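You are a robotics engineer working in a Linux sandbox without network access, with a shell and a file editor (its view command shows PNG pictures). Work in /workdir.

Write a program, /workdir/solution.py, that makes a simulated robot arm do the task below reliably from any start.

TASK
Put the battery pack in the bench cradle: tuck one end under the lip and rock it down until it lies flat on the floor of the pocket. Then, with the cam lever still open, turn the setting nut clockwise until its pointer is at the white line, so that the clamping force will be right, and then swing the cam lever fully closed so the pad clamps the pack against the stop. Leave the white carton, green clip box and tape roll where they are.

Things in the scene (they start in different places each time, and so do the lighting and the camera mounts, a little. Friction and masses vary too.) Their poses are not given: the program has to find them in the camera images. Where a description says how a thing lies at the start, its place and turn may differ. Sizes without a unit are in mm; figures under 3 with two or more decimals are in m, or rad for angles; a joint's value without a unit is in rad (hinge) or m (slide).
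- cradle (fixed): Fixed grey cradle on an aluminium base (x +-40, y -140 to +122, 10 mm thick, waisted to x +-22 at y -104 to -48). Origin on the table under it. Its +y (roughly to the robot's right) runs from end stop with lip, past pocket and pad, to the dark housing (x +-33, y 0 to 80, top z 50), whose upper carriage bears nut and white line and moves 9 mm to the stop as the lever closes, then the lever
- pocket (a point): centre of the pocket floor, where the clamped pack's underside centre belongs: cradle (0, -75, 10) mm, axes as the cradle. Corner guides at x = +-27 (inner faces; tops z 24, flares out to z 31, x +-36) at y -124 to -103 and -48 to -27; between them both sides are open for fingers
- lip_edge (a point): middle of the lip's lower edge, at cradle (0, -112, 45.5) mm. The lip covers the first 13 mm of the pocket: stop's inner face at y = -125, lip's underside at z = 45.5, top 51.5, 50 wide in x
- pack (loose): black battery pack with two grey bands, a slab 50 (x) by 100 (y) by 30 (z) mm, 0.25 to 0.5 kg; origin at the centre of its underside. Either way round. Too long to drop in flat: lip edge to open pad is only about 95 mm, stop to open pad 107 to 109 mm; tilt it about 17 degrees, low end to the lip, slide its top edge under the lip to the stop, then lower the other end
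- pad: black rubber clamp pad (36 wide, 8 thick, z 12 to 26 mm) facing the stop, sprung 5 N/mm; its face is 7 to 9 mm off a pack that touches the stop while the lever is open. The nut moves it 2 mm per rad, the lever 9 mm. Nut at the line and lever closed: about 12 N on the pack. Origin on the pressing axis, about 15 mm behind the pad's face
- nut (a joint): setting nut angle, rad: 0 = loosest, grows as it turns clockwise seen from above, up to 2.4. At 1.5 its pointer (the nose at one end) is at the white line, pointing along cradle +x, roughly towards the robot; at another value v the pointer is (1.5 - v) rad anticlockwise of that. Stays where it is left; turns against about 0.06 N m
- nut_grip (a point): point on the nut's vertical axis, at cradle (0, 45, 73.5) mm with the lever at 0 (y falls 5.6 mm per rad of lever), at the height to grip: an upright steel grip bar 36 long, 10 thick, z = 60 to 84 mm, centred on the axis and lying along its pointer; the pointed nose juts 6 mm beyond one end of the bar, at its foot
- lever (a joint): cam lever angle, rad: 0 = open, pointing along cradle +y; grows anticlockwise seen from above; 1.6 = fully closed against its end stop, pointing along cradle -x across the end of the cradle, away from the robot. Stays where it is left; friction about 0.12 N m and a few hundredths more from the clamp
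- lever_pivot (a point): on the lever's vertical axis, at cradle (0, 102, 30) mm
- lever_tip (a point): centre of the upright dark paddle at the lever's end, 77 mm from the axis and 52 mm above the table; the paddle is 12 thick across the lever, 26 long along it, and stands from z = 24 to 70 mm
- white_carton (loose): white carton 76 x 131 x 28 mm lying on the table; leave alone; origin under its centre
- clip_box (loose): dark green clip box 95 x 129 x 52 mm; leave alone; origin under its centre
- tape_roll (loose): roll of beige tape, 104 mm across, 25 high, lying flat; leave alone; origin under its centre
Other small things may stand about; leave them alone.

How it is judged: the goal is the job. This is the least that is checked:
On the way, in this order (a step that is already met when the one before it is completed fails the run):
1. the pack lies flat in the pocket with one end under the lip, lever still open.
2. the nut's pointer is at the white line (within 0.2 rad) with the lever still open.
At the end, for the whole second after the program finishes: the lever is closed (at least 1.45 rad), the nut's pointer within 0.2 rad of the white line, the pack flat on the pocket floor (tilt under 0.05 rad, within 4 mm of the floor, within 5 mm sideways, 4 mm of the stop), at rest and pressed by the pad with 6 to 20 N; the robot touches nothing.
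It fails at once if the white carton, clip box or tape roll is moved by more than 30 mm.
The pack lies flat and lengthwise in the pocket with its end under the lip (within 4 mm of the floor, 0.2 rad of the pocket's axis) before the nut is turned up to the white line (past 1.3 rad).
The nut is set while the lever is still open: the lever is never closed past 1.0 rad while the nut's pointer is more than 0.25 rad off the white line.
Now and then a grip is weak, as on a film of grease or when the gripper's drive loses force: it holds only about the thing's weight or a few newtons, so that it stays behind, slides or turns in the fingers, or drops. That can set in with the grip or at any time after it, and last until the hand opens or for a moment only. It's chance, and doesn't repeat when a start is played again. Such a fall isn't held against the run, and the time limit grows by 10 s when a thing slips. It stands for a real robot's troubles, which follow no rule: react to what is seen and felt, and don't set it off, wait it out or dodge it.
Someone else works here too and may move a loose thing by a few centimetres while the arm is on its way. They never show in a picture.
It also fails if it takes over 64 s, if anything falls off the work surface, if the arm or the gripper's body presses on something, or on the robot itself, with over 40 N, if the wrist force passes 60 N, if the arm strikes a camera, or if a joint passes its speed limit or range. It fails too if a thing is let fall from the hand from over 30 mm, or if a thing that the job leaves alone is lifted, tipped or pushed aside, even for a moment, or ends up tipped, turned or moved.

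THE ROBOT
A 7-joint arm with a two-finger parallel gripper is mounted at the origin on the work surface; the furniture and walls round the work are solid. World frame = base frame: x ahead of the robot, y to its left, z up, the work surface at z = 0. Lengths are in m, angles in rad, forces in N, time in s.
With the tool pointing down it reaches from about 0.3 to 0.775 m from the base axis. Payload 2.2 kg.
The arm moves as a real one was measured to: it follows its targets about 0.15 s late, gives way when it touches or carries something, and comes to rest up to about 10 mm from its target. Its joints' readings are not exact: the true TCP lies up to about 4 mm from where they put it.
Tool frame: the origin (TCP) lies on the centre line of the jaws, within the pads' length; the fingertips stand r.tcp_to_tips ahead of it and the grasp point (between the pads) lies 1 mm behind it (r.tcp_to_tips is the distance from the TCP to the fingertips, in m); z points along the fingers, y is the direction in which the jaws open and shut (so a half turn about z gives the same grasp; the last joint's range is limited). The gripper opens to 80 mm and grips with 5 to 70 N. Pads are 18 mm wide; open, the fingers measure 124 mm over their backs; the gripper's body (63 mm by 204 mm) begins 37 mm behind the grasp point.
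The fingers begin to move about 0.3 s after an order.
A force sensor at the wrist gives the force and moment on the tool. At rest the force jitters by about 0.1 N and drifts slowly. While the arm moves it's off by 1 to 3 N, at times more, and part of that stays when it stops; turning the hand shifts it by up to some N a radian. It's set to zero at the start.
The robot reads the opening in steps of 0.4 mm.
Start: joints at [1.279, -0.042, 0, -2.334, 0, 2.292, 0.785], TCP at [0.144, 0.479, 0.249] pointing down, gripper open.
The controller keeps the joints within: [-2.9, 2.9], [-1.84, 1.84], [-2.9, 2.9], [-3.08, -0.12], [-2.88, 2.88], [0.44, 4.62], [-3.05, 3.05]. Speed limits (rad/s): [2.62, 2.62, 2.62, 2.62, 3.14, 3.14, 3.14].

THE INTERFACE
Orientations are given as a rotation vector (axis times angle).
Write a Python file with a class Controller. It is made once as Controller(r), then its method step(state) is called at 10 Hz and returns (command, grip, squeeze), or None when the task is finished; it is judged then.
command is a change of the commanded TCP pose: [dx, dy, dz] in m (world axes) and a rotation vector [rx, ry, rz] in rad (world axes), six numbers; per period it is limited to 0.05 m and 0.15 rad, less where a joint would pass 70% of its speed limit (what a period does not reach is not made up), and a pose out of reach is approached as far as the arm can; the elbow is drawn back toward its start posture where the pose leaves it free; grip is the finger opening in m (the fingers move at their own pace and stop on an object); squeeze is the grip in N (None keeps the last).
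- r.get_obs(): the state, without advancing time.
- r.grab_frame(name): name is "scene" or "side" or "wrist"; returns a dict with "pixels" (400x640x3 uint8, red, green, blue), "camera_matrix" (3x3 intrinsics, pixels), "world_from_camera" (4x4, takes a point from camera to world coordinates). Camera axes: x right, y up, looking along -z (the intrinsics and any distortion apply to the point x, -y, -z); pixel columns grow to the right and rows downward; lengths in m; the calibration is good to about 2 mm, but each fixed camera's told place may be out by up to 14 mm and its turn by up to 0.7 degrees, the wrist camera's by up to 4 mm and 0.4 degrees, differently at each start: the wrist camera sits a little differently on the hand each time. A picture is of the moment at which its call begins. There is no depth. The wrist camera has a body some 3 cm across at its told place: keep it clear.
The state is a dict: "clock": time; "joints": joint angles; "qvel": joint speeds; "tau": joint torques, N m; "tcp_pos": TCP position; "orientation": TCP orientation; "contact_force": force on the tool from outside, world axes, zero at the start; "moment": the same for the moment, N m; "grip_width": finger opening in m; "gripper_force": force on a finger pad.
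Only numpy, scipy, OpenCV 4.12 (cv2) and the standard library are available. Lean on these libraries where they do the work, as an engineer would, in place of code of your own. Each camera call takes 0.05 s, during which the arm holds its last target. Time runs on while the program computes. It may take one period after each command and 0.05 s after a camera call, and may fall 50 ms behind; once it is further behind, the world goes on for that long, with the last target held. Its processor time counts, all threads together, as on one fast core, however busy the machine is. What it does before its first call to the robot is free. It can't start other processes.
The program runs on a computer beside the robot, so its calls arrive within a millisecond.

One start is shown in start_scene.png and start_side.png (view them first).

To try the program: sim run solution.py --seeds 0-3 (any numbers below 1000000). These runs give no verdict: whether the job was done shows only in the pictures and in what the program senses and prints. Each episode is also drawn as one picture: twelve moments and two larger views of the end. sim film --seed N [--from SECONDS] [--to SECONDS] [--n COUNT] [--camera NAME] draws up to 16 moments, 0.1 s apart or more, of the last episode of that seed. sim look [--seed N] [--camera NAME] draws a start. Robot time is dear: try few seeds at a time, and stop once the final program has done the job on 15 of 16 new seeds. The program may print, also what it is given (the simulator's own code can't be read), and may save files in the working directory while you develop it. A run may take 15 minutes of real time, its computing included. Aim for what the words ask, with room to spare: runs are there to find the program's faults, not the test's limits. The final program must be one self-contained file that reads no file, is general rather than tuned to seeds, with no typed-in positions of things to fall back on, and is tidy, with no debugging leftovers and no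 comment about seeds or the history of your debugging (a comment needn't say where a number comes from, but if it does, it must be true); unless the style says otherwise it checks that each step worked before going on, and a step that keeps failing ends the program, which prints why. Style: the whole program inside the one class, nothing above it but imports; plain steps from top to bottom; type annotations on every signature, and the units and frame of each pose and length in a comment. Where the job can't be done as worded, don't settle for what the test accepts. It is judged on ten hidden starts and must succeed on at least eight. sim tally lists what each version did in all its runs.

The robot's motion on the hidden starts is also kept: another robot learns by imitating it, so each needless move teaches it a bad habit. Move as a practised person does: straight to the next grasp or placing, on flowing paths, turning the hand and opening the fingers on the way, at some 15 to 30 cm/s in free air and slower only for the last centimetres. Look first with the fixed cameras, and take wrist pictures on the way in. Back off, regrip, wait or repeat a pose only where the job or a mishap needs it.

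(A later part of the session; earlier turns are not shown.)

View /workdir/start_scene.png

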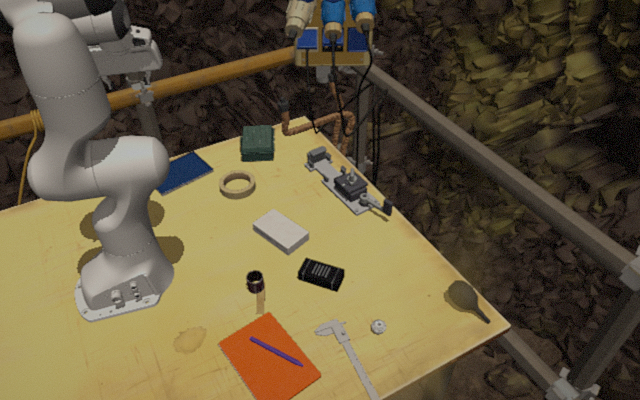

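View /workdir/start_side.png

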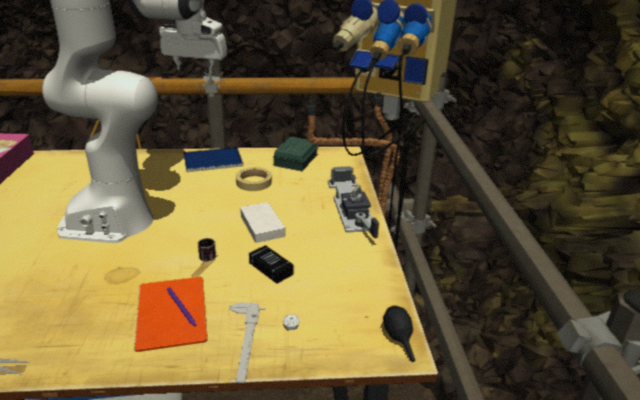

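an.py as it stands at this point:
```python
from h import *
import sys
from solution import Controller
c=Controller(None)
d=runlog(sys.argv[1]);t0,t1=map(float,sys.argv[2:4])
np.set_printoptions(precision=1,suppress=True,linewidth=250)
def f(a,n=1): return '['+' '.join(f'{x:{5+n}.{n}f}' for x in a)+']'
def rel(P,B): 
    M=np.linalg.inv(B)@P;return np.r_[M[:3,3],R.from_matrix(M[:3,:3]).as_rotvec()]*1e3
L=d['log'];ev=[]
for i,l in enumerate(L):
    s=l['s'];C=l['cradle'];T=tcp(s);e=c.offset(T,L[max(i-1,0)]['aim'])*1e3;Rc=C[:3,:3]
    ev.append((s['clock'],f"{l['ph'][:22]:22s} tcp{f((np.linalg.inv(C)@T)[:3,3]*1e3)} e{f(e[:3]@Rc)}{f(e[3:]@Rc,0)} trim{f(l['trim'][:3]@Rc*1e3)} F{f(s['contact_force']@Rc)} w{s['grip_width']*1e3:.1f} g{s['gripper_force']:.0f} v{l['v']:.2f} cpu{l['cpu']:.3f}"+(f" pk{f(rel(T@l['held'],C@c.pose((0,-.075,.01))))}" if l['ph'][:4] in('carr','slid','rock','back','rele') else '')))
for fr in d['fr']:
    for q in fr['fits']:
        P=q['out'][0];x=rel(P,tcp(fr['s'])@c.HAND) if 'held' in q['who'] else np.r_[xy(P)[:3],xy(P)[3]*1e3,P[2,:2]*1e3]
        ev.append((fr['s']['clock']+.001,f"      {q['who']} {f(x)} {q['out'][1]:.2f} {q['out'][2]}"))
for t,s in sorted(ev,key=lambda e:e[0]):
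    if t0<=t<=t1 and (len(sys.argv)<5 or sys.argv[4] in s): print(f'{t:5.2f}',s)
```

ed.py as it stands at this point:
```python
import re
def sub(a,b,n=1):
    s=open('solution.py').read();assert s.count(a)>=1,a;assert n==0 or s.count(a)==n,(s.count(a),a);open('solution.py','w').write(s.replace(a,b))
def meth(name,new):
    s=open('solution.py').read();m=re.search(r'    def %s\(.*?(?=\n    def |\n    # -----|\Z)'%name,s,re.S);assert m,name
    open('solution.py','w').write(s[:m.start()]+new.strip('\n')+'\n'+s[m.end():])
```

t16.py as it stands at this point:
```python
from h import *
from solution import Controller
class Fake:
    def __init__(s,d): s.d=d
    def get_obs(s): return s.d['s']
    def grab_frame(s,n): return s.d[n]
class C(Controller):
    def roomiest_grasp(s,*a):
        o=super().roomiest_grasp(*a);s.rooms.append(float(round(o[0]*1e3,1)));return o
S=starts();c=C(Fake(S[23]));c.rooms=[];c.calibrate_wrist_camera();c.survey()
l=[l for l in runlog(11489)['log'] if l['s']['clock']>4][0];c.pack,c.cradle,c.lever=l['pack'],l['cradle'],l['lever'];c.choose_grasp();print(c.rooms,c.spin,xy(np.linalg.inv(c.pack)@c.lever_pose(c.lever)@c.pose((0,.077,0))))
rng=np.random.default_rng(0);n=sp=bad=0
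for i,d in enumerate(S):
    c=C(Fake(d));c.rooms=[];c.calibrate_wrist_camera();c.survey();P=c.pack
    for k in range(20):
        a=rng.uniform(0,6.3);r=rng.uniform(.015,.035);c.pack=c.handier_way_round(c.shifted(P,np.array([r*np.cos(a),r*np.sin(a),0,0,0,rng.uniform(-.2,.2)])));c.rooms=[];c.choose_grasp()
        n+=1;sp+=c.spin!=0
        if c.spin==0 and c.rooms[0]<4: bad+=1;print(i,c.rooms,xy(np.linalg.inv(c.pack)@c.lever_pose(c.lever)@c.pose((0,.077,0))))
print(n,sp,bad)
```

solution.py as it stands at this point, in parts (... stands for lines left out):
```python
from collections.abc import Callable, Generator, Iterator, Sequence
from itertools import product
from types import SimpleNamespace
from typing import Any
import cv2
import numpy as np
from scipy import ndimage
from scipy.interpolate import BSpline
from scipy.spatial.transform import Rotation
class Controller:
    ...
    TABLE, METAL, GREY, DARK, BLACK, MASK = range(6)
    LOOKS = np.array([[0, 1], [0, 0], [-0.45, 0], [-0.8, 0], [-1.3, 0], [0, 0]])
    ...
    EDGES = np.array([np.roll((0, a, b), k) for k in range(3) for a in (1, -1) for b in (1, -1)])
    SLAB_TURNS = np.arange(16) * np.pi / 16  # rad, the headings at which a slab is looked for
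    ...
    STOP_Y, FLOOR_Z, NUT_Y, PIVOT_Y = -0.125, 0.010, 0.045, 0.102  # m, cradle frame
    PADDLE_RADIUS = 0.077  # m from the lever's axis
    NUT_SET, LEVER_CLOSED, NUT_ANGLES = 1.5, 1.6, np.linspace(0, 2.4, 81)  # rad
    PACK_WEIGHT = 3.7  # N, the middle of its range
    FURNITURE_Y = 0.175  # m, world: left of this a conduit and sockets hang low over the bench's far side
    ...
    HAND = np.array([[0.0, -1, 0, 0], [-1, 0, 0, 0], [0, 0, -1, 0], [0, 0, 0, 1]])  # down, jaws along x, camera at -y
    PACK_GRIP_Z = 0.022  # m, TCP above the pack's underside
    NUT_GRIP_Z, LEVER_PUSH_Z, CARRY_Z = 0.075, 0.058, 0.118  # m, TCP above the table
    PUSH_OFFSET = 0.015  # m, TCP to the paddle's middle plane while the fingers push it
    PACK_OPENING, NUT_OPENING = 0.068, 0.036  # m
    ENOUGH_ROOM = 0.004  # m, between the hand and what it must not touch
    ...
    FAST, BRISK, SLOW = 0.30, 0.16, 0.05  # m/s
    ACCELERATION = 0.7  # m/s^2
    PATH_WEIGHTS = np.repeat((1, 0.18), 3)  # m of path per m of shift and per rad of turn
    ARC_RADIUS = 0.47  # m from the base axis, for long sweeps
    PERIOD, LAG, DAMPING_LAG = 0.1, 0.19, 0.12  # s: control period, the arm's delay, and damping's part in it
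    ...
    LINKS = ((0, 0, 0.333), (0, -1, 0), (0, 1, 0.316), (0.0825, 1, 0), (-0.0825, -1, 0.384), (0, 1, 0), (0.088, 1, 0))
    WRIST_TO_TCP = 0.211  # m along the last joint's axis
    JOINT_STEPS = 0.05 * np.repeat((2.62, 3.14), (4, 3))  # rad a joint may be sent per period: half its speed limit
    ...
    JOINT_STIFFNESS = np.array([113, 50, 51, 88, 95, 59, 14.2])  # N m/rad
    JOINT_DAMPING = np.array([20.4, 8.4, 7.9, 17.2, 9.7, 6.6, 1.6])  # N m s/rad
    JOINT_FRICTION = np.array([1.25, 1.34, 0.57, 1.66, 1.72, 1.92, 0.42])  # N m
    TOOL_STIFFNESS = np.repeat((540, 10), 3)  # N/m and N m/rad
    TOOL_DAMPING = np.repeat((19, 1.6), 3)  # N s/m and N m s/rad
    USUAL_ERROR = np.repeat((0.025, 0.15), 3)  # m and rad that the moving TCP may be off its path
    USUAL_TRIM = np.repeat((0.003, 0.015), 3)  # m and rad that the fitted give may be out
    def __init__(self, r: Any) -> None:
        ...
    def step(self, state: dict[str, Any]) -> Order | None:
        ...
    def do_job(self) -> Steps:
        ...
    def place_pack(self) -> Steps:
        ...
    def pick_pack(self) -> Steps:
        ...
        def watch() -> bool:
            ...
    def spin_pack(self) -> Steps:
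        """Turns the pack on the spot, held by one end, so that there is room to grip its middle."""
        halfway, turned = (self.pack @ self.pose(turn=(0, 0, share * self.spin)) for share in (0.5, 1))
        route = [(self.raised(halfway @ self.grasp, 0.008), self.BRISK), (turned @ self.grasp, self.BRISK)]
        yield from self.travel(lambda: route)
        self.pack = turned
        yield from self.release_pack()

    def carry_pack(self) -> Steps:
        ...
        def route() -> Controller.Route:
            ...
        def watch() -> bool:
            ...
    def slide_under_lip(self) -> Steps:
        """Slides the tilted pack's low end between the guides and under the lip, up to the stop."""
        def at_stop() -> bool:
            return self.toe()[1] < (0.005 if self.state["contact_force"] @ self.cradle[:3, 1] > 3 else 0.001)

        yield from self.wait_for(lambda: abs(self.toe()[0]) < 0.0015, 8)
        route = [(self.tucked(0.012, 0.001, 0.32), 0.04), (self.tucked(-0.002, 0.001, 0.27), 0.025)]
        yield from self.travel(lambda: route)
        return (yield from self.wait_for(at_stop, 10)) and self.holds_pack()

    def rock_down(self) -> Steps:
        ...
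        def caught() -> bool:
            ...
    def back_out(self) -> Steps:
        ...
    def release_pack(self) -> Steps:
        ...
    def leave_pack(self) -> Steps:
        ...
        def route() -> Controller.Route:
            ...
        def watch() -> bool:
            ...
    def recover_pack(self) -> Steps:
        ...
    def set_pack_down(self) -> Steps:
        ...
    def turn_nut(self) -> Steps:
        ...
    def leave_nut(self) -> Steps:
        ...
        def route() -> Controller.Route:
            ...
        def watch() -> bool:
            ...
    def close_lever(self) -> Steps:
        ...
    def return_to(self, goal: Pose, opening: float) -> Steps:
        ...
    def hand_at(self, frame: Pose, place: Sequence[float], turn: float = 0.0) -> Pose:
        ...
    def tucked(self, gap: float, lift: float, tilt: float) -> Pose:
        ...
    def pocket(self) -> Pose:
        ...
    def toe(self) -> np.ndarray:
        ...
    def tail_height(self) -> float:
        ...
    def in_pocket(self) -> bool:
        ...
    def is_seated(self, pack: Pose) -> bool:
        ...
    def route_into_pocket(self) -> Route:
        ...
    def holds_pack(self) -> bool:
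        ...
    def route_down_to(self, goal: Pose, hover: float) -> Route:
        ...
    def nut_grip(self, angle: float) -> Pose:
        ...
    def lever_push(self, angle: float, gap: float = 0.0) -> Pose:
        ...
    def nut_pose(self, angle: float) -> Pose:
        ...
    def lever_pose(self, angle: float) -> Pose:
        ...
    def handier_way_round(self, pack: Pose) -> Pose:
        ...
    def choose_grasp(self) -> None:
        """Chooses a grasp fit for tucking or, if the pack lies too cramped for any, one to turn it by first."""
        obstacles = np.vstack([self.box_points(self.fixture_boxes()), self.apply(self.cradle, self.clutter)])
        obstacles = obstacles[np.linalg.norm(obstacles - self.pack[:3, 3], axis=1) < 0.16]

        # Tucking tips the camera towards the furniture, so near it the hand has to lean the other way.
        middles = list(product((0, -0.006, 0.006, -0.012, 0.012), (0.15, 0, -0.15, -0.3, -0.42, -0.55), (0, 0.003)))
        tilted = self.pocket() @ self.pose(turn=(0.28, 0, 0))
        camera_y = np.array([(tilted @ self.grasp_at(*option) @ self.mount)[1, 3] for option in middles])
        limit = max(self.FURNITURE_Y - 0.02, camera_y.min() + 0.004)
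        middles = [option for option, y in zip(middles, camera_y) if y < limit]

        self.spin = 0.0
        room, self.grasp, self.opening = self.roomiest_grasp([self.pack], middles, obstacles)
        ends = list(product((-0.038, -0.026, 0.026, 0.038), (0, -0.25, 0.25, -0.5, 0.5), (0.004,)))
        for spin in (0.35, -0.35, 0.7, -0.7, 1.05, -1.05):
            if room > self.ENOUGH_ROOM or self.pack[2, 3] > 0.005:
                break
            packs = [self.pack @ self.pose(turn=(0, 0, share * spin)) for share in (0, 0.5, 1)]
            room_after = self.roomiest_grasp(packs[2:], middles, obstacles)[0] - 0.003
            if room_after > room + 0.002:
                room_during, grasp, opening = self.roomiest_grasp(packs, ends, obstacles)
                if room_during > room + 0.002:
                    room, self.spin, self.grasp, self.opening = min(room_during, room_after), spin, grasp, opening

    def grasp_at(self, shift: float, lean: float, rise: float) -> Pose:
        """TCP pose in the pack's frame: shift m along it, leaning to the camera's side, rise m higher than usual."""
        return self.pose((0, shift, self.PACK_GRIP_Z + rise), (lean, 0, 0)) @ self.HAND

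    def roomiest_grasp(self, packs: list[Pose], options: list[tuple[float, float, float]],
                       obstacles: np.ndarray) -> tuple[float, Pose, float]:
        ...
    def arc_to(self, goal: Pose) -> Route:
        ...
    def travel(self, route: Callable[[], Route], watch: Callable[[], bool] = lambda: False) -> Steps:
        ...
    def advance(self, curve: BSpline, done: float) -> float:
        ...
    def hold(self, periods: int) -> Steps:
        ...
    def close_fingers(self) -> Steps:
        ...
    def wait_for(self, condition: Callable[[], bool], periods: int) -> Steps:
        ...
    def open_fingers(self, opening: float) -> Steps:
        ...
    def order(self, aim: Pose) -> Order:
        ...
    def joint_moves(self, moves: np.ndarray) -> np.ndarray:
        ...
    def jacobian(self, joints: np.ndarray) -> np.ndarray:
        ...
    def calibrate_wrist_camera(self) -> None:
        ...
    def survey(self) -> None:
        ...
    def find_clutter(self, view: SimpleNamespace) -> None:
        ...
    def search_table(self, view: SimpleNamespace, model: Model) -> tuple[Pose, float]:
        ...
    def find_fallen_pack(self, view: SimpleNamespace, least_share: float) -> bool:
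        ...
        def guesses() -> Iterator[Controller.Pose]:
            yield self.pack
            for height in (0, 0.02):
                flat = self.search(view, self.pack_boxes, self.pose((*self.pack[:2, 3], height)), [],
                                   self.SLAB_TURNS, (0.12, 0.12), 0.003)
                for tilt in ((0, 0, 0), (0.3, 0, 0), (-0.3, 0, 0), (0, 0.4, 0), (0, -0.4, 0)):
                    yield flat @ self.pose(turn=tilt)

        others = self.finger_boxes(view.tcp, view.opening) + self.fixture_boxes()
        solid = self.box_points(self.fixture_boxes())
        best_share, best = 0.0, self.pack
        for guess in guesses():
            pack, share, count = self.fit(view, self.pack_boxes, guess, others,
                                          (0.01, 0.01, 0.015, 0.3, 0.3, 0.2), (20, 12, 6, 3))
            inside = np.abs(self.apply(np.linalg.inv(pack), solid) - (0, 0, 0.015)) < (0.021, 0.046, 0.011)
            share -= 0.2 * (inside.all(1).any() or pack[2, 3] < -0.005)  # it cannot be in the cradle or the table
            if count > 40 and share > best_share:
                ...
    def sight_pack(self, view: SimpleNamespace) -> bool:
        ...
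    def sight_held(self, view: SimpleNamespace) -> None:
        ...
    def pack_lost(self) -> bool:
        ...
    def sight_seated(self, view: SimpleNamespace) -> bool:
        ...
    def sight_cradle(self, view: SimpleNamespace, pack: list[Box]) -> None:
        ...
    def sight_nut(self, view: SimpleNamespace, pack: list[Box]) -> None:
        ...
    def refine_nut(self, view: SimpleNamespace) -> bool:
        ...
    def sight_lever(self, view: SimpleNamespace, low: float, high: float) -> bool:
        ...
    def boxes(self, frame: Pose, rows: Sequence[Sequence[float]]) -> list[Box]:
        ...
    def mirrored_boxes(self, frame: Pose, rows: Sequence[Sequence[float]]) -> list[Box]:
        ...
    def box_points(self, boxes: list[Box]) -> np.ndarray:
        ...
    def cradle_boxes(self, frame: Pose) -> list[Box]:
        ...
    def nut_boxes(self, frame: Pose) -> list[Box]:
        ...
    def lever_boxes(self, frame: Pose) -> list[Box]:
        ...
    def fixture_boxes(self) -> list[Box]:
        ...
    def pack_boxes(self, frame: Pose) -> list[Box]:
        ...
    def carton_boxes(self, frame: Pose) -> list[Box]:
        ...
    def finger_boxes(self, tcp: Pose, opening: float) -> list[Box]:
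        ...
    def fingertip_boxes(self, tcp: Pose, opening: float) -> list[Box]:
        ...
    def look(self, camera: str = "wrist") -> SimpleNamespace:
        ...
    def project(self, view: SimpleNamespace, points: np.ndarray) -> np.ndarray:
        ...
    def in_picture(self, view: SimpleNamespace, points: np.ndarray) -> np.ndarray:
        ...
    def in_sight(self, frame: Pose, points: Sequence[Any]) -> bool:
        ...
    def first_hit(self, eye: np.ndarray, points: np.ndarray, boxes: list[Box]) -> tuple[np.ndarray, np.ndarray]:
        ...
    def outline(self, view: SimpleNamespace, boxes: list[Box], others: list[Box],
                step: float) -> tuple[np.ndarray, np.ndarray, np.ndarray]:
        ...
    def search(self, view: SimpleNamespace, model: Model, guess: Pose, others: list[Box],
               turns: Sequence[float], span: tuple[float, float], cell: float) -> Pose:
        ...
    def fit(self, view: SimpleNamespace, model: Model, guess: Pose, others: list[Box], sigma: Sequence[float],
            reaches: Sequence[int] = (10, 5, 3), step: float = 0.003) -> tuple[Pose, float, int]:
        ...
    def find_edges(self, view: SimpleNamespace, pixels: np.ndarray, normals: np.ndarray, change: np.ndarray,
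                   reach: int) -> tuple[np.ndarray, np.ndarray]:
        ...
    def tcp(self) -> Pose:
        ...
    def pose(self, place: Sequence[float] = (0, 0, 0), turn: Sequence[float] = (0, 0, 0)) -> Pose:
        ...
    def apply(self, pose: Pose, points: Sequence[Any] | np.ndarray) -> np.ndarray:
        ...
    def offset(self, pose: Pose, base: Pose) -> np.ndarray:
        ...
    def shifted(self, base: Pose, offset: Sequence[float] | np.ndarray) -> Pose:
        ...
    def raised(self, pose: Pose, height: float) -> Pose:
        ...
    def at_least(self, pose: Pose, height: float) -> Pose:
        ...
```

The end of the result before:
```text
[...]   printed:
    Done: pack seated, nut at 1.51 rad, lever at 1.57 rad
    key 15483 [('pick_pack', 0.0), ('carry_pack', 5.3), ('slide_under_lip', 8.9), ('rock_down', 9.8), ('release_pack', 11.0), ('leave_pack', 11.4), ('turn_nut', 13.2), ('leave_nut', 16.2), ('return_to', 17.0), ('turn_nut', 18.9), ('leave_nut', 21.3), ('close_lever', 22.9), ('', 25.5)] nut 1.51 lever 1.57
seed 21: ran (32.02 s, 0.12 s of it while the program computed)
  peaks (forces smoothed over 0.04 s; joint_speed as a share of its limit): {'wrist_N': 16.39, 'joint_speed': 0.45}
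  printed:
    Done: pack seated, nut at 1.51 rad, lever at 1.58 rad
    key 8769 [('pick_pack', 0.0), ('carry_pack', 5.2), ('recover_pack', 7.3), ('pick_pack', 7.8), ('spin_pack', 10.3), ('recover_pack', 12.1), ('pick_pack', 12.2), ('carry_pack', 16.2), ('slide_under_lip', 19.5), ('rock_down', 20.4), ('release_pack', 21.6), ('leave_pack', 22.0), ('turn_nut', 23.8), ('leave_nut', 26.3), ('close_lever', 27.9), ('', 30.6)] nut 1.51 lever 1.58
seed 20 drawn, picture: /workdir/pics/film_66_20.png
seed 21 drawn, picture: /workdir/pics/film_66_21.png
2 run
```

```bash
cd /workdir && python3 an.py 8769 7.0 16.6 | grep -v -E 'sight_cradle|sight_pack' | cut -c1-175
```

View /workdir/pics/film_66_21.png

```text
 7.01 carry_pack/travel      tcp[  87.8  103.5  116.1] e[   1.1   21.1    0.3][  -17   -10    96] trim[  -0.4    0.7    0.6] F[   0.2   -1.6   -4.9] w49.5 g60 v0.14 cpu0.040 p
 7.01       sight_held [   0.4   11.1  -20.8   18.8   -1.2   -3.3] 1.00 68
 7.16 carry_pack/travel      tcp[  87.2   86.8  115.9] e[   1.9   21.6    0.4][  -19    -8    94] trim[  -0.4    0.6    0.6] F[  -0.7   -0.8   -4.0] w49.5 g60 v0.15 cpu0.040 p
 7.16       sight_held [   0.4   11.1  -20.9   18.6   -1.2   -3.3] 1.00 68
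 7.31 recover_pack/wait_for/ tcp[  85.3   69.3  116.7] e[   2.4   21.3    1.5][  -25    -1    93] trim[  -0.3    0.7    0.3] F[  -1.2    0.0   -1.5] w54.4 g0 v0.00 cpu0.039
 7.31       sight_held [   0.8   15.5  -19.2   -9.3   -1.2   -1.7] 0.47 30
 7.46 recover_pack/wait_for/ tcp[  83.2   52.4  118.5] e[   0.3    4.4    3.4][  -15     4    25] trim[  -0.2    0.7   -0.5] F[  -0.7   -1.3    0.3] w55.9 g0 v0.00 cpu0.004
 7.56 recover_pack/wait_for/ tcp[  83.3   44.9  118.1] e[   0.4   -3.0    3.0][  -11    -0     9] trim[  -0.3    1.4   -1.2] F[  -0.9   -1.4    1.0] w55.9 g0 v0.00 cpu0.004
 7.66 recover_pack/wait_for/ tcp[  84.4   43.3  115.3] e[   1.6   -4.6    0.2][   -7    -5     0] trim[  -0.7    2.6   -1.3] F[  -0.6   -0.5    0.5] w55.9 g0 v0.00 cpu0.004
 7.76 pick_pack/travel       tcp[  85.1   44.9  112.8] e[   2.3   -3.1   -2.3][   -1    -8    -6] trim[  -0.9    2.9   -0.9] F[   0.4    0.1    0.1] w62.4 g0 v0.07 cpu0.167
 7.76       find_fallen_pack [ 482.5 -152.4   97.3 3345.0  -20.3  125.8] 0.13 4
 7.76       find_fallen_pack [ 486.7 -128.8   -1.5  172.0    0.2   -8.9] 1.00 116
 7.96 pick_pack/travel       tcp[  83.9   48.7  112.7] e[  -0.1    1.5   -5.6][  -25   -13   -19] trim[  -1.0    2.6   -0.6] F[  -0.0    0.1    0.1] w68.0 g0 v0.09 cpu0.035
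 8.11 pick_pack/travel       tcp[  83.4   49.5  113.7] e[  -3.0    4.0   -8.6][  -70   -27   -35] trim[  -0.9    2.3   -0.2] F[   0.2    0.2   -0.7] w68.0 g0 v0.09 cpu0.038
 8.26 pick_pack/travel       tcp[  85.0   47.4  117.5] e[  -3.6    3.5   -8.1][  -79   -32   -36] trim[  -0.8    2.0    0.2] F[  -0.4    0.1   -0.3] w68.0 g0 v0.09 cpu0.046
 8.41 pick_pack/travel       tcp[  87.9   42.4  122.1] e[  -3.0   -0.1   -5.5][  -80   -27   -34] trim[  -0.7    2.1    0.4] F[  -0.4   -0.1   -0.1] w68.0 g0 v0.09 cpu0.036
 8.56 pick_pack/travel       tcp[  90.4   40.0  124.7] e[  -2.6   -1.2   -0.4][  -85   -21   -31] trim[  -0.7    2.2    0.6] F[  -0.6   -0.3    0.4] w68.0 g0 v0.10 cpu0.039
 8.71 pick_pack/travel       tcp[  93.8   38.3  124.0] e[  -0.7   -2.0   10.0][  -78   -20   -24] trim[  -0.7    2.1    0.6] F[  -0.5   -0.2   -1.1] w68.0 g0 v0.20 cpu0.042
 8.86 pick_pack/travel       tcp[  97.6   37.7  118.5] e[   2.9   -2.4   34.5][  -42    -7   -12] trim[  -0.8    2.1    0.5] F[   0.9   -0.3    0.4] w68.0 g0 v0.15 cpu0.047
 9.01 pick_pack/travel       tcp[  98.1   40.0  100.5] e[   3.5   -0.3   38.5][  -13     1   -10] trim[  -1.0    2.0   -0.1] F[  -0.2    0.1   -0.3] w68.0 g0 v0.11 cpu0.038
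 9.16 pick_pack/travel       tcp[  97.1   40.8   73.3] e[   2.5    0.4   28.0][   -5    -2   -12] trim[  -1.2    1.8   -0.8] F[  -0.9   -1.2   -0.1] w68.0 g0 v0.08 cpu0.031
 9.31 pick_pack/travel       tcp[  96.1   40.7   49.6] e[   1.6    0.3   15.0][   -2    -6   -12] trim[  -1.4    1.7   -0.7] F[  -0.5    0.2   -0.1] w68.0 g0 v0.04 cpu0.033
 9.46 pick_pack/travel       tcp[  95.0   40.9   34.8] e[   0.6    0.5    5.7][   -1    -6   -11] trim[  -1.5    1.6   -0.2] F[  -0.3    0.4   -0.6] w68.0 g0 v0.03 cpu0.006
 9.56 pick_pack/travel       tcp[  94.5   41.0   29.3] e[   0.1    0.6    3.3][   -2    -5    -8] trim[  -1.5    1.5    0.5] F[  -0.5   -0.4    0.1] w68.0 g0 v0.03 cpu0.007
 9.66 pick_pack/close_finger tcp[  94.6   41.0   26.0] e[   0.2    0.6    0.3][   -4    -4    -6] trim[  -1.6    1.3    1.2] F[  -0.6    0.1   -0.2] w68.0 g0 v0.00 cpu0.005
 9.76 pick_pack/close_finger tcp[  94.9   41.3   24.7] e[   0.5    0.9   -1.0][   -4    -4    -5] trim[  -1.7    1.1    1.5] F[   0.7    0.5   -0.5] w68.0 g0 v0.00 cpu0.005
 9.86 pick_pack/close_finger tcp[  94.2   40.5   25.2] e[  -0.2    0.1   -0.4][   -3    -2    -3] trim[  -1.6    1.0    1.6] F[  -0.2    0.3   -0.9] w68.0 g0 v0.00 cpu0.005
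 9.96 pick_pack/close_finger tcp[  93.5   38.9   25.9] e[  -0.9   -1.5    0.2][   -1    -1     1] trim[  -1.4    1.4    1.6] F[  -0.5    0.6   -0.8] w68.0 g0 v0.00 cpu0.005
10.06 pick_pack/close_finger tcp[  93.3   38.0   26.2] e[  -1.1   -2.4    0.5][   -0     1     3] trim[  -1.1    2.0    1.5] F[  -0.1   -0.2   -0.4] w62.0 g0 v0.00 cpu0.004
10.16 pick_pack/close_finger tcp[  93.2   38.5   26.4] e[  -1.2   -1.9    0.7][    1     1     2] trim[  -0.8    2.5    1.3] F[   1.0    0.9    0.1] w52.2 g0 v0.00 cpu0.005
10.26 spin_pack/travel       tcp[  93.4   39.3   26.4] e[  -1.0   -1.1    0.7][    1     1     1] trim[  -0.7    2.5    1.1] F[   0.0    0.2   -1.0] w49.5 g60 v0.07 cpu0.006
10.36 spin_pack/travel       tcp[  93.5   39.5   26.4] e[  -2.1   -1.6   -0.1][    2     1   -37] trim[  -0.6    2.4    1.0] F[  -0.1   -0.7   -0.0] w49.5 g60 v0.14 cpu0.010
10.46 spin_pack/travel       tcp[  94.0   40.3   26.4] e[  -4.1   -2.3   -1.5][    1     2   -95] trim[  -0.5    2.2    0.9] F[  -0.5   -1.0    0.8] w49.5 g60 v0.16 cpu0.005
10.56 spin_pack/travel       tcp[  96.5   42.9   26.4] e[  -4.3   -1.5   -2.5][   -3     3  -131] trim[  -0.5    2.0    0.8] F[   0.0   -0.4   -0.1] w49.5 g60 v0.16 cpu0.005
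10.66 spin_pack/travel       tcp[ 101.4   46.2   26.7] e[  -2.0   -0.1   -2.9][   -4     1  -148] trim[  -0.6    1.7    0.8] F[   1.0    0.2   -1.3] w49.5 g60 v0.13 cpu0.005
10.76 spin_pack/travel       tcp[ 106.4   47.5   27.9] e[   0.8   -0.5   -1.8][   -6     1  -142] trim[  -1.0    1.3    0.9] F[   0.9    0.1   -2.7] w49.5 g60 v0.10 cpu0.008
10.86 spin_pack/travel       tcp[ 111.1   47.6   29.3] e[   4.0   -1.7   -0.3][   -8    -1  -122] trim[  -0.9    1.3    0.8] F[   0.2   -0.3   -4.2] w49.5 g60 v0.09 cpu0.007
10.96 spin_pack/travel       tcp[ 113.9   48.8   29.5] e[   5.4   -1.8    0.2][   -2    -1  -108] trim[  -0.8    1.2    0.7] F[   4.6    1.2   -2.8] w49.5 g60 v0.09 cpu0.008
11.06 spin_pack/travel       tcp[ 116.4   51.1   27.8] e[   6.5   -0.8   -1.0][    6    -2  -108] trim[  -0.7    1.1    0.7] F[   5.3    0.7   -3.0] w49.5 g60 v0.10 cpu0.007
11.16 spin_pack/travel       tcp[ 118.2   53.2   26.5] e[   6.9   -0.0   -1.6][    8    -2  -119] trim[  -0.3    1.1    1.0] F[  11.4    1.2   11.2] w49.5 g60 v0.10 cpu0.006
11.26 spin_pack/travel       tcp[ 120.0   55.4   26.4] e[   7.3    0.6   -0.9][    0    -4  -133] trim[   0.3    1.2    1.4] F[  10.9    1.9   10.1] w49.5 g60 v0.06 cpu0.008
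11.36 spin_pack/travel       tcp[ 122.2   57.5   26.3] e[   8.6    1.8   -0.3][  -11   -12  -116] trim[   0.8    1.3    1.8] F[   9.1    2.5    7.2] w49.5 g60 v0.04 cpu0.006
11.46 spin_pack/travel       tcp[ 123.7   60.4   26.3] e[   9.5    4.1    0.1][  -12   -15   -97] trim[   1.9    1.4    2.6] F[  13.3    1.9    9.3] w49.5 g60 v0.03 cpu0.008
11.56 spin_pack/travel       tcp[ 124.6   62.0   26.2] e[  10.1    5.2    0.5][  -11   -11   -87] trim[   2.8    1.6    3.2] F[  11.5    2.7    8.3] w49.5 g60 v0.03 cpu0.007
11.66 spin_pack/release_pack tcp[ 125.3   62.5   26.2] e[  10.7    5.6    0.5][  -10    -6   -69] trim[   3.7    1.8    3.8] F[  10.6    2.7    6.9] w49.5 g60 v0.00 cpu0.003
11.76 spin_pack/release_pack tcp[ 125.8   62.6   26.2] e[  11.2    5.7    0.4][   -8    -4   -55] trim[   4.5    2.1    4.4] F[  10.2    3.1    6.8] w49.5 g60 v0.00 cpu0.003
11.86 spin_pack/release_pack tcp[ 126.2   62.7   26.2] e[  11.6    5.9    0.5][   -5    -6   -40] trim[   5.4    2.4    5.0] F[   9.7    3.4    7.1] w49.5 g60 v0.00 cpu0.004
11.96 spin_pack/release_pack tcp[ 126.6   62.9   26.2] e[  12.0    6.0    0.5][   -7   -12   -27] trim[   6.2    2.7    5.6] F[  10.1    3.1    7.4] w49.5 g60 v0.00 cpu0.003
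12.06 recover_pack/wait_for/ tcp[ 125.4   60.5   26.2] e[  10.8    3.6    0.5][   -9   -17    -6] trim[   3.3    1.7    4.7] F[   1.2   -0.5    0.9] w55.9 g0 v0.00 cpu0.005
12.16 pick_pack/travel       tcp[ 122.3   58.4   26.1] e[   7.7    1.5    0.4][   -0    -9     7] trim[   2.2    1.5    4.0] F[   0.7    0.3   -0.6] w65.0 g0 v0.07 cpu0.099
12.16       find_fallen_pack [ 476.0 -132.7   -6.7 3940.0    5.7 -144.1] 0.38 40
12.16       find_fallen_pack [ 475.0 -133.8    2.0  870.0   28.0  -31.2] 0.93 65
12.16       find_fallen_pack [ 472.4 -131.9   -5.5  866.0   14.2  154.8] 0.69 72
12.16       find_fallen_pack [ 473.8 -136.2    0.1  817.0   -1.7    0.6] 0.95 53
12.31 pick_pack/travel       tcp[ 117.6   55.3   26.5] e[   3.0   -1.5   -6.3][    9     5     5] trim[   1.9    1.4    3.5] F[   1.0    0.8   -0.2] w68.0 g1 v0.14 cpu0.006
12.41 pick_pack/travel       tcp[ 116.3   54.8   27.9] e[   1.8   -2.3  -18.8][    9     4     3] trim[   1.7    1.4    3.2] F[  -0.5    0.3   -1.4] w68.0 g0 v0.16 cpu0.006
12.51 pick_pack/travel       tcp[ 116.4   55.8   34.7] e[   2.3   -1.8  -28.1][   11     4     2] trim[   1.5    1.3    2.9] F[   0.8    0.8   -1.1] w68.0 g0 v0.16 cpu0.005
12.61 pick_pack/travel       tcp[ 117.2   55.8   48.2] e[   3.8   -2.7  -30.6][   14     9     3] trim[   1.1    1.4    2.8] F[   0.8    1.0   -1.0] w68.0 g0 v0.07 cpu0.029
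12.76 pick_pack/travel       tcp[ 115.6   55.8   74.2] e[   2.9   -3.3  -15.2][   17    17     9] trim[   0.8    1.7    2.4] F[  -0.2   -0.3    1.3] w68.0 g0 v0.06 cpu0.031
12.91 pick_pack/travel       tcp[ 114.7   57.6   91.4] e[   2.8   -2.5   -6.7][   21    26     6] trim[   0.5    1.9    1.6] F[  -0.6    0.7    0.9] w68.0 g0 v0.05 cpu0.032
13.06 pick_pack/travel       tcp[ 114.3   58.8   99.4] e[   3.3   -2.4   -5.5][   22    25     3] trim[   0.1    2.0    0.9] F[  -0.1    0.3   -0.0] w68.0 g0 v0.05 cpu0.031
13.21 pick_pack/travel       tcp[ 113.5   61.5  104.1] e[   3.3   -0.7   -6.0][   17    20     0] trim[  -0.4    1.8    0.7] F[   0.1    0.7    0.8] w68.0 g0 v0.04 cpu0.030
13.36 pick_pack/travel       tcp[ 111.9   63.6  108.9] e[   2.5    0.4   -5.3][   11    20     1] trim[  -0.7    1.5    0.7] F[  -0.2    0.0   -0.6] w68.0 g0 v0.04 cpu0.031
13.51 pick_pack/travel       tcp[ 110.1   62.9  113.4] e[   1.6   -1.4   -4.1][    8    24     5] trim[  -0.7    1.5    0.6] F[   0.1    0.0   -0.4] w68.0 g0 v0.04 cpu0.032
13.66 pick_pack/travel       tcp[ 108.4   62.6  117.1] e[   0.8   -2.9   -3.0][   15    32     9] trim[  -0.7    1.7    0.5] F[   0.3    0.2    0.0] w68.0 g0 v0.04 cpu0.030
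13.81 pick_pack/travel       tcp[ 106.8   63.6  119.9] e[   0.2   -3.1   -2.4][   24    36     8] trim[  -0.4    2.0    0.4] F[   0.2   -0.6   -0.3] w68.0 g0 v0.04 cpu0.030
13.96 pick_pack/travel       tcp[ 105.7   66.0  122.2] e[   0.2   -2.1   -1.6][   28    37     7] trim[  -0.2    2.0    0.3] F[  -0.2   -0.4    0.0] w68.0 g0 v0.04 cpu0.030
14.11 pick_pack/travel       tcp[ 104.9   68.4  124.0] e[   0.6   -1.2   -0.7][   31    39     7] trim[  -0.1    1.8    0.2] F[  -0.1    0.2    0.3] w68.0 g0 v0.05 cpu0.030
14.26 pick_pack/travel       tcp[ 105.4   70.0  124.8] e[   2.6   -1.5   -0.6][   34    43     9] trim[  -0.2    1.6    0.1] F[   0.6   -0.6    0.7] w68.0 g0 v0.06 cpu0.033
14.41 pick_pack/travel       tcp[ 103.2   72.5  126.8] e[   2.2   -1.1    1.5][   43    52    12] trim[  -0.2    1.4   -0.1] F[   0.6   -0.1   -0.1] w68.0 g0 v0.08 cpu0.033
14.56 pick_pack/travel       tcp[ 101.5   75.4  128.3] e[   2.7   -1.0    5.0][   58    63    15] trim[  -0.2    1.2   -0.2] F[   0.2   -0.6    1.0] w68.0 g0 v0.13 cpu0.047
14.71 pick_pack/travel       tcp[  99.8   78.2  126.5] e[   3.8   -1.5   14.8][   69    74    19] trim[  -0.1    1.0   -0.3] F[   0.5   -0.0    0.6] w68.0 g0 v0.23 cpu0.028
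14.86 pick_pack/travel       tcp[  96.5   81.6  119.8] e[   0.9    1.3   42.2][   40    32     8] trim[  -0.1    0.8   -0.5] F[   0.5   -0.5    2.3] w68.0 g0 v0.14 cpu0.043
15.01 pick_pack/travel       tcp[  96.8   82.0   97.4] e[   1.0    1.9   40.1][   15    -6     2] trim[  -0.2    0.6   -1.2] F[  -0.3   -0.1    0.8] w68.0 g0 v0.11 cpu0.029
15.16 pick_pack/travel       tcp[  97.9   78.6   67.4] e[   2.1   -1.5   26.7][   -5   -10    -1] trim[  -0.4    0.8   -1.8] F[   1.2   -0.3   -0.3] w68.0 g0 v0.07 cpu0.029
15.31 pick_pack/travel       tcp[  98.2   78.7   44.5] e[   2.6   -1.6   14.0][  -14    -6    -5] trim[  -0.9    1.0   -1.6] F[   0.8   -1.2   -1.4] w68.0 g0 v0.05 cpu0.005
15.41 pick_pack/travel       tcp[  97.3   79.1   35.1] e[   1.7   -1.2    9.3][  -15    -5    -4] trim[  -1.2    1.2   -1.3] F[  -0.2    0.8   -0.5] w68.0 g0 v0.03 cpu0.005
15.51 pick_pack/travel       tcp[  96.8   79.2   28.0] e[   1.2   -1.1    5.5][  -12    -4    -2] trim[  -1.4    1.4   -0.8] F[   0.5    0.0    0.1] w68.0 g0 v0.03 cpu0.006
15.61 pick_pack/close_finger tcp[  96.3   79.1   23.6] e[   0.7   -1.1    2.1][   -9    -3    -1] trim[  -1.6    1.7   -0.4] F[   0.1   -0.1   -0.2] w68.0 g0 v0.00 cpu0.005
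15.71 pick_pack/close_finger tcp[  96.1   79.2   21.6] e[   0.5   -1.1   -0.0][   -5    -3     0] trim[  -1.7    2.0   -0.1] F[  -0.6   -0.4    0.0] w68.0 g0 v0.00 cpu0.005
15.81 pick_pack/close_finger tcp[  96.0   79.5   21.3] e[   0.4   -0.8   -0.3][   -2    -2     1] trim[  -1.8    2.2   -0.1] F[   0.1   -0.1    0.2] w68.0 g0 v0.00 cpu0.005
15.91 pick_pack/close_finger tcp[  95.8   79.9   21.3] e[   0.2   -0.3   -0.3][    0    -1     2] trim[  -1.8    2.3    0.0] F[   0.2   -0.4    0.4] w68.0 g0 v0.00 cpu0.003
16.01 pick_pack/close_finger tcp[  95.8   80.2   21.3] e[   0.1   -0.1   -0.3][    0    -1     2] trim[  -1.9    2.3    0.1] F[   0.4   -0.2   -0.0] w62.0 g0 v0.00 cpu0.003
16.11 pick_pack/close_finger tcp[  95.8   80.2   21.3] e[   0.2   -0.0   -0.3][    0    -1     1] trim[  -1.9    2.3    0.2] F[   0.2   -0.3    0.1] w52.2 g0 v0.00 cpu0.003
16.21 carry_pack/travel      tcp[  95.8   80.2   21.3] e[   0.2   -0.0   -0.3][    0    -1     1] trim[  -1.9    2.2    0.2] F[   0.7   -0.3    0.2] w49.5 g60 v0.07 cpu0.037 p
16.21       sight_held [   0.2    0.2  -21.2    8.4    0.9   -1.1] 0.99 77
16.36 carry_pack/travel      tcp[  95.7   80.3   21.3] e[   0.1   -0.0   -7.3][    0    -1     1] trim[  -1.7    2.0    0.2] F[  -0.2   -0.5   -2.0] w49.5 g60 v0.16 cpu0.037 p
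16.36       sight_held [   0.2    0.3  -21.2   10.0    0.9   -1.2] 0.99 77
16.51 carry_pack/travel      tcp[  95.5   80.6   23.9] e[  -0.1    0.3  -28.9][    1    -0     1] trim[  -1.6    1.9    0.3] F[   1.3   -0.1   -5.2] w49.5 g60 v0.18 cpu0.036 p
16.51       sight_held [   0.2    0.3  -21.2    9.8    0.9   -1.3] 0.99 77
```

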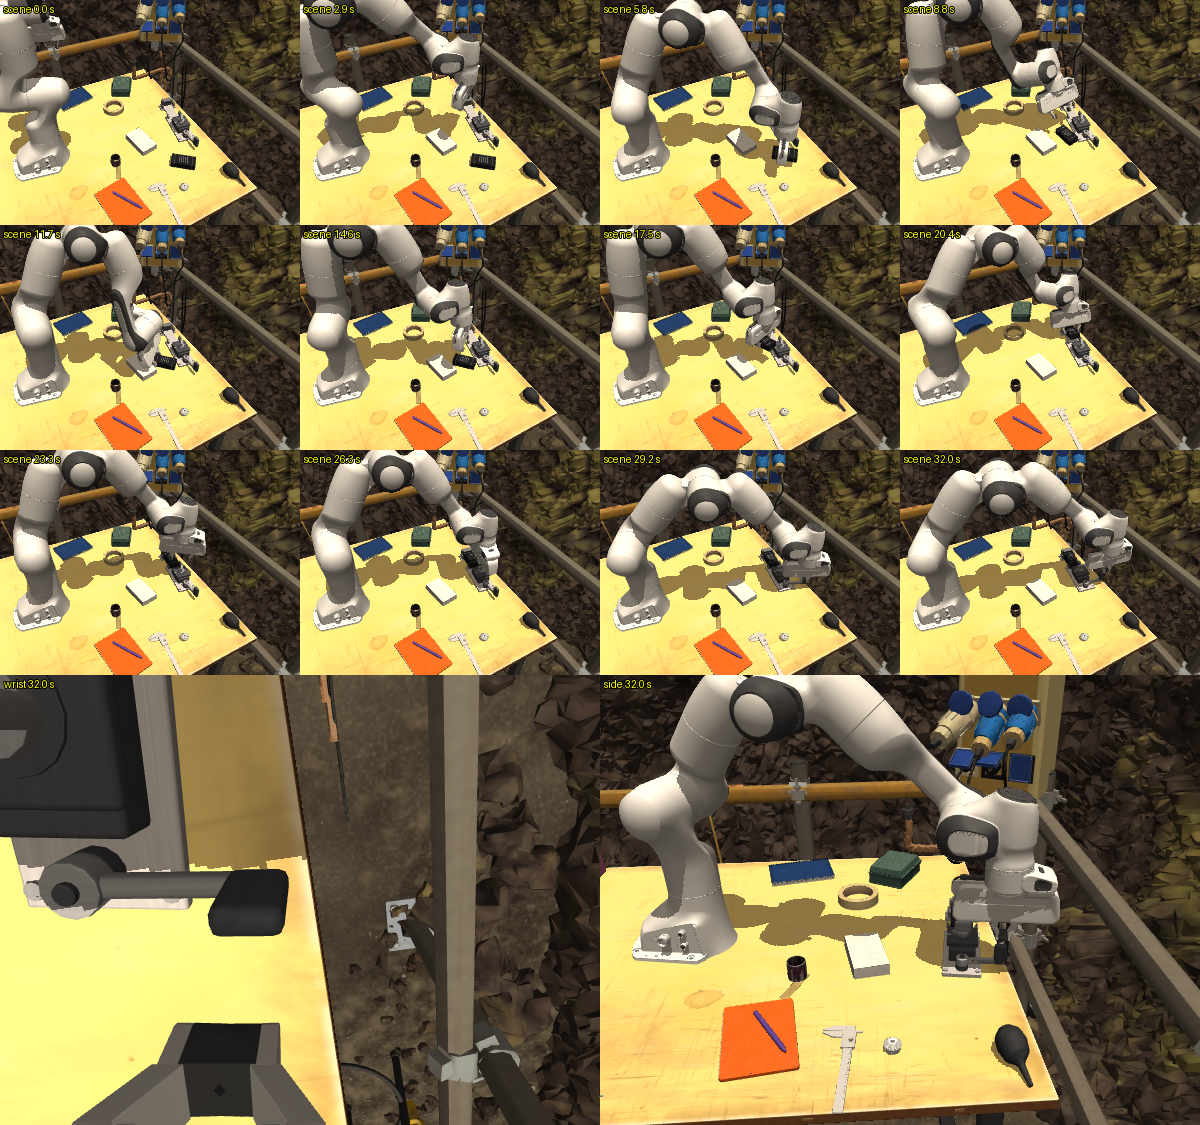

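```bash
cd /workdir && cat > e18.py <<'E'
from ed import *
sub("""            room_after = self.roomiest_grasp(packs[2:], middles, obstacles)[0] - 0.003
""","""            gaps = [self.gap_to_pack(pack, obstacles) for pack in packs]
            if min(gaps[1:]) < min(gaps[0], self.ENOUGH_ROOM):
                continue
            room_after = self.roomiest_grasp(packs[2:], middles, obstacles)[0] - 0.003
""")
sub('''    def grasp_at(''','''    def gap_to_pack(self, pack: Pose, points: np.ndarray) -> float:
        """How many m the nearest world point lies outside a pack at this pose; negative if inside."""
        from_middle = self.apply(np.linalg.inv(pack), points) - (0, 0, 0.015)  # pack frame
        return (np.abs(from_middle) - (0.025, 0.05, 0.015)).max(1).min(initial=np.inf)

    def grasp_at(''')
sub("""            inside = np.abs(self.apply(np.linalg.inv(pack), solid) - (0, 0, 0.015)) < (0.021, 0.046, 0.011)
            share -= 0.2 * (inside.all(1).any() or pack[2, 3] < -0.005)  # it cannot be in the cradle or the table
""","""            if min(self.gap_to_pack(pack, solid), pack[2, 3]) < -0.004:  # it cannot be in the cradle or the table
                share -= 0.2
""")
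sub("""        yield from self.travel(lambda: route)
        self.pack = turned
""","""        yield from self.travel(lambda: route, lambda: np.linalg.norm(self.state["contact_force"][:2]) > 6)
        self.pack = self.tcp() @ self.held
""")
E
python3 e18.py; echo "{}" > fault.txt; python3 t16.py; awk 'length>120{print FNR": "$0}' solution.py; sim run solution.py --seeds 24-31
```

```text
[-9.4, 4.6, 4.8, -21.5, 8.0, 3.6, -17.3, 8.0, 3.6, -8.8] 0.35 [80.717 16.625  0.329  1.001]
1 [3.3, 4.9, 7.9, 8.0, 8.0, 8.0, 8.0] [-117.445    7.103    0.       5.708]
10 [3.3, 8.0, -5.0, 3.3, 6.9] [57.857 -8.645  0.     6.159]
10 [3.7, 8.0, -4.5, 8.0, 8.0, 8.0, 8.0] [ 86.625 -15.371   0.      6.166]
18 [3.0, 6.1, 7.5, 7.8] [-106.943   -2.563    0.       0.528]
22 [3.1, 8.0, -11.9, 8.0, -12.1, 8.0, 3.9] [89.111 -7.87   0.     0.832]
480 48 5
seed 24: ran (21.61 s, 0.06 s of it while the program computed)
  peaks (forces smoothed over 0.04 s; joint_speed as a share of its limit): {'wrist_N': 7.44, 'joint_speed': 0.37}; upsets: ['pack was moved 35 mm at 3.1 s']
  printed:
    Done: pack seated, nut at 1.49 rad, lever at 1.59 rad
seed 25: ran (21.37 s, 0.07 s of it while the program computed)
  peaks (forces smoothed over 0.04 s; joint_speed as a share of its limit): {'wrist_N': 8.12, 'joint_speed': 0.36}
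  printed:
    Done: pack seated, nut at 1.49 rad, lever at 1.56 rad
seed 26: ran (21.87 s, 0.07 s of it while the program computed)
  peaks (forces smoothed over 0.04 s; joint_speed as a share of its limit): {'wrist_N': 6.79, 'joint_speed': 0.43}
  printed:
    Done: pack seated, nut at 1.50 rad, lever at 1.56 rad
seed 27: ran (21.52 s, 0.07 s of it while the program computed)
  peaks (forces smoothed over 0.04 s; joint_speed as a share of its limit): {'wrist_N': 8.96, 'joint_speed': 0.38}; upsets: ['pack was moved 32 mm at 3.1 s']
  printed:
    Done: pack seated, nut at 1.50 rad, lever at 1.58 rad
seed 28: ran (20.81 s, 0.11 s of it while the program computed)
  peaks (forces smoothed over 0.04 s; joint_speed as a share of its limit): {'wrist_N': 8.24, 'joint_speed': 0.37}
  printed:
    Done: pack seated, nut at 1.50 rad, lever at 1.58 rad
seed 29: ran (21.52 s, 0.07 s of it while the program computed)
  peaks (forces smoothed over 0.04 s; joint_speed as a share of its limit): {'wrist_N': 6.62, 'joint_speed': 0.35}
  printed:
    Done: pack seated, nut at 1.49 rad, lever at 1.58 rad
seed 30: ran (21.61 s, 0.06 s of it while the program computed)
  peaks (forces smoothed over 0.04 s; joint_speed as a share of its limit): {'wrist_N': 7.03, 'joint_speed': 0.36}
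  printed:
    Done: pack seated, nut at 1.46 rad, lever at 1.58 rad
seed 31: ran (21.52 s, 0.07 s of it while the program computed)
  peaks (forces smoothed over 0.04 s; joint_speed as a share of its limit): {'wrist_N': 12.08, 'joint_speed': 0.38}; upsets: ['pack was moved 18 mm at 3.5 s']
  printed:
    Done: pack seated, nut at 1.52 rad, lever at 1.61 rad
seed 24 drawn, picture: /workdir/pics/film_74_24.png
seed 25 drawn, picture: /workdir/pics/film_74_25.png
seed 26 drawn, picture: /workdir/pics/film_74_26.png
seed 27 drawn, picture: /workdir/pics/film_74_27.png
seed 28 drawn, picture: /workdir/pics/film_74_28.png
seed 29 drawn, picture: /workdir/pics/film_74_29.png
seed 30 drawn, picture: /workdir/pics/film_74_30.png
seed 31 drawn, picture: /workdir/pics/film_74_31.png
8 run
```

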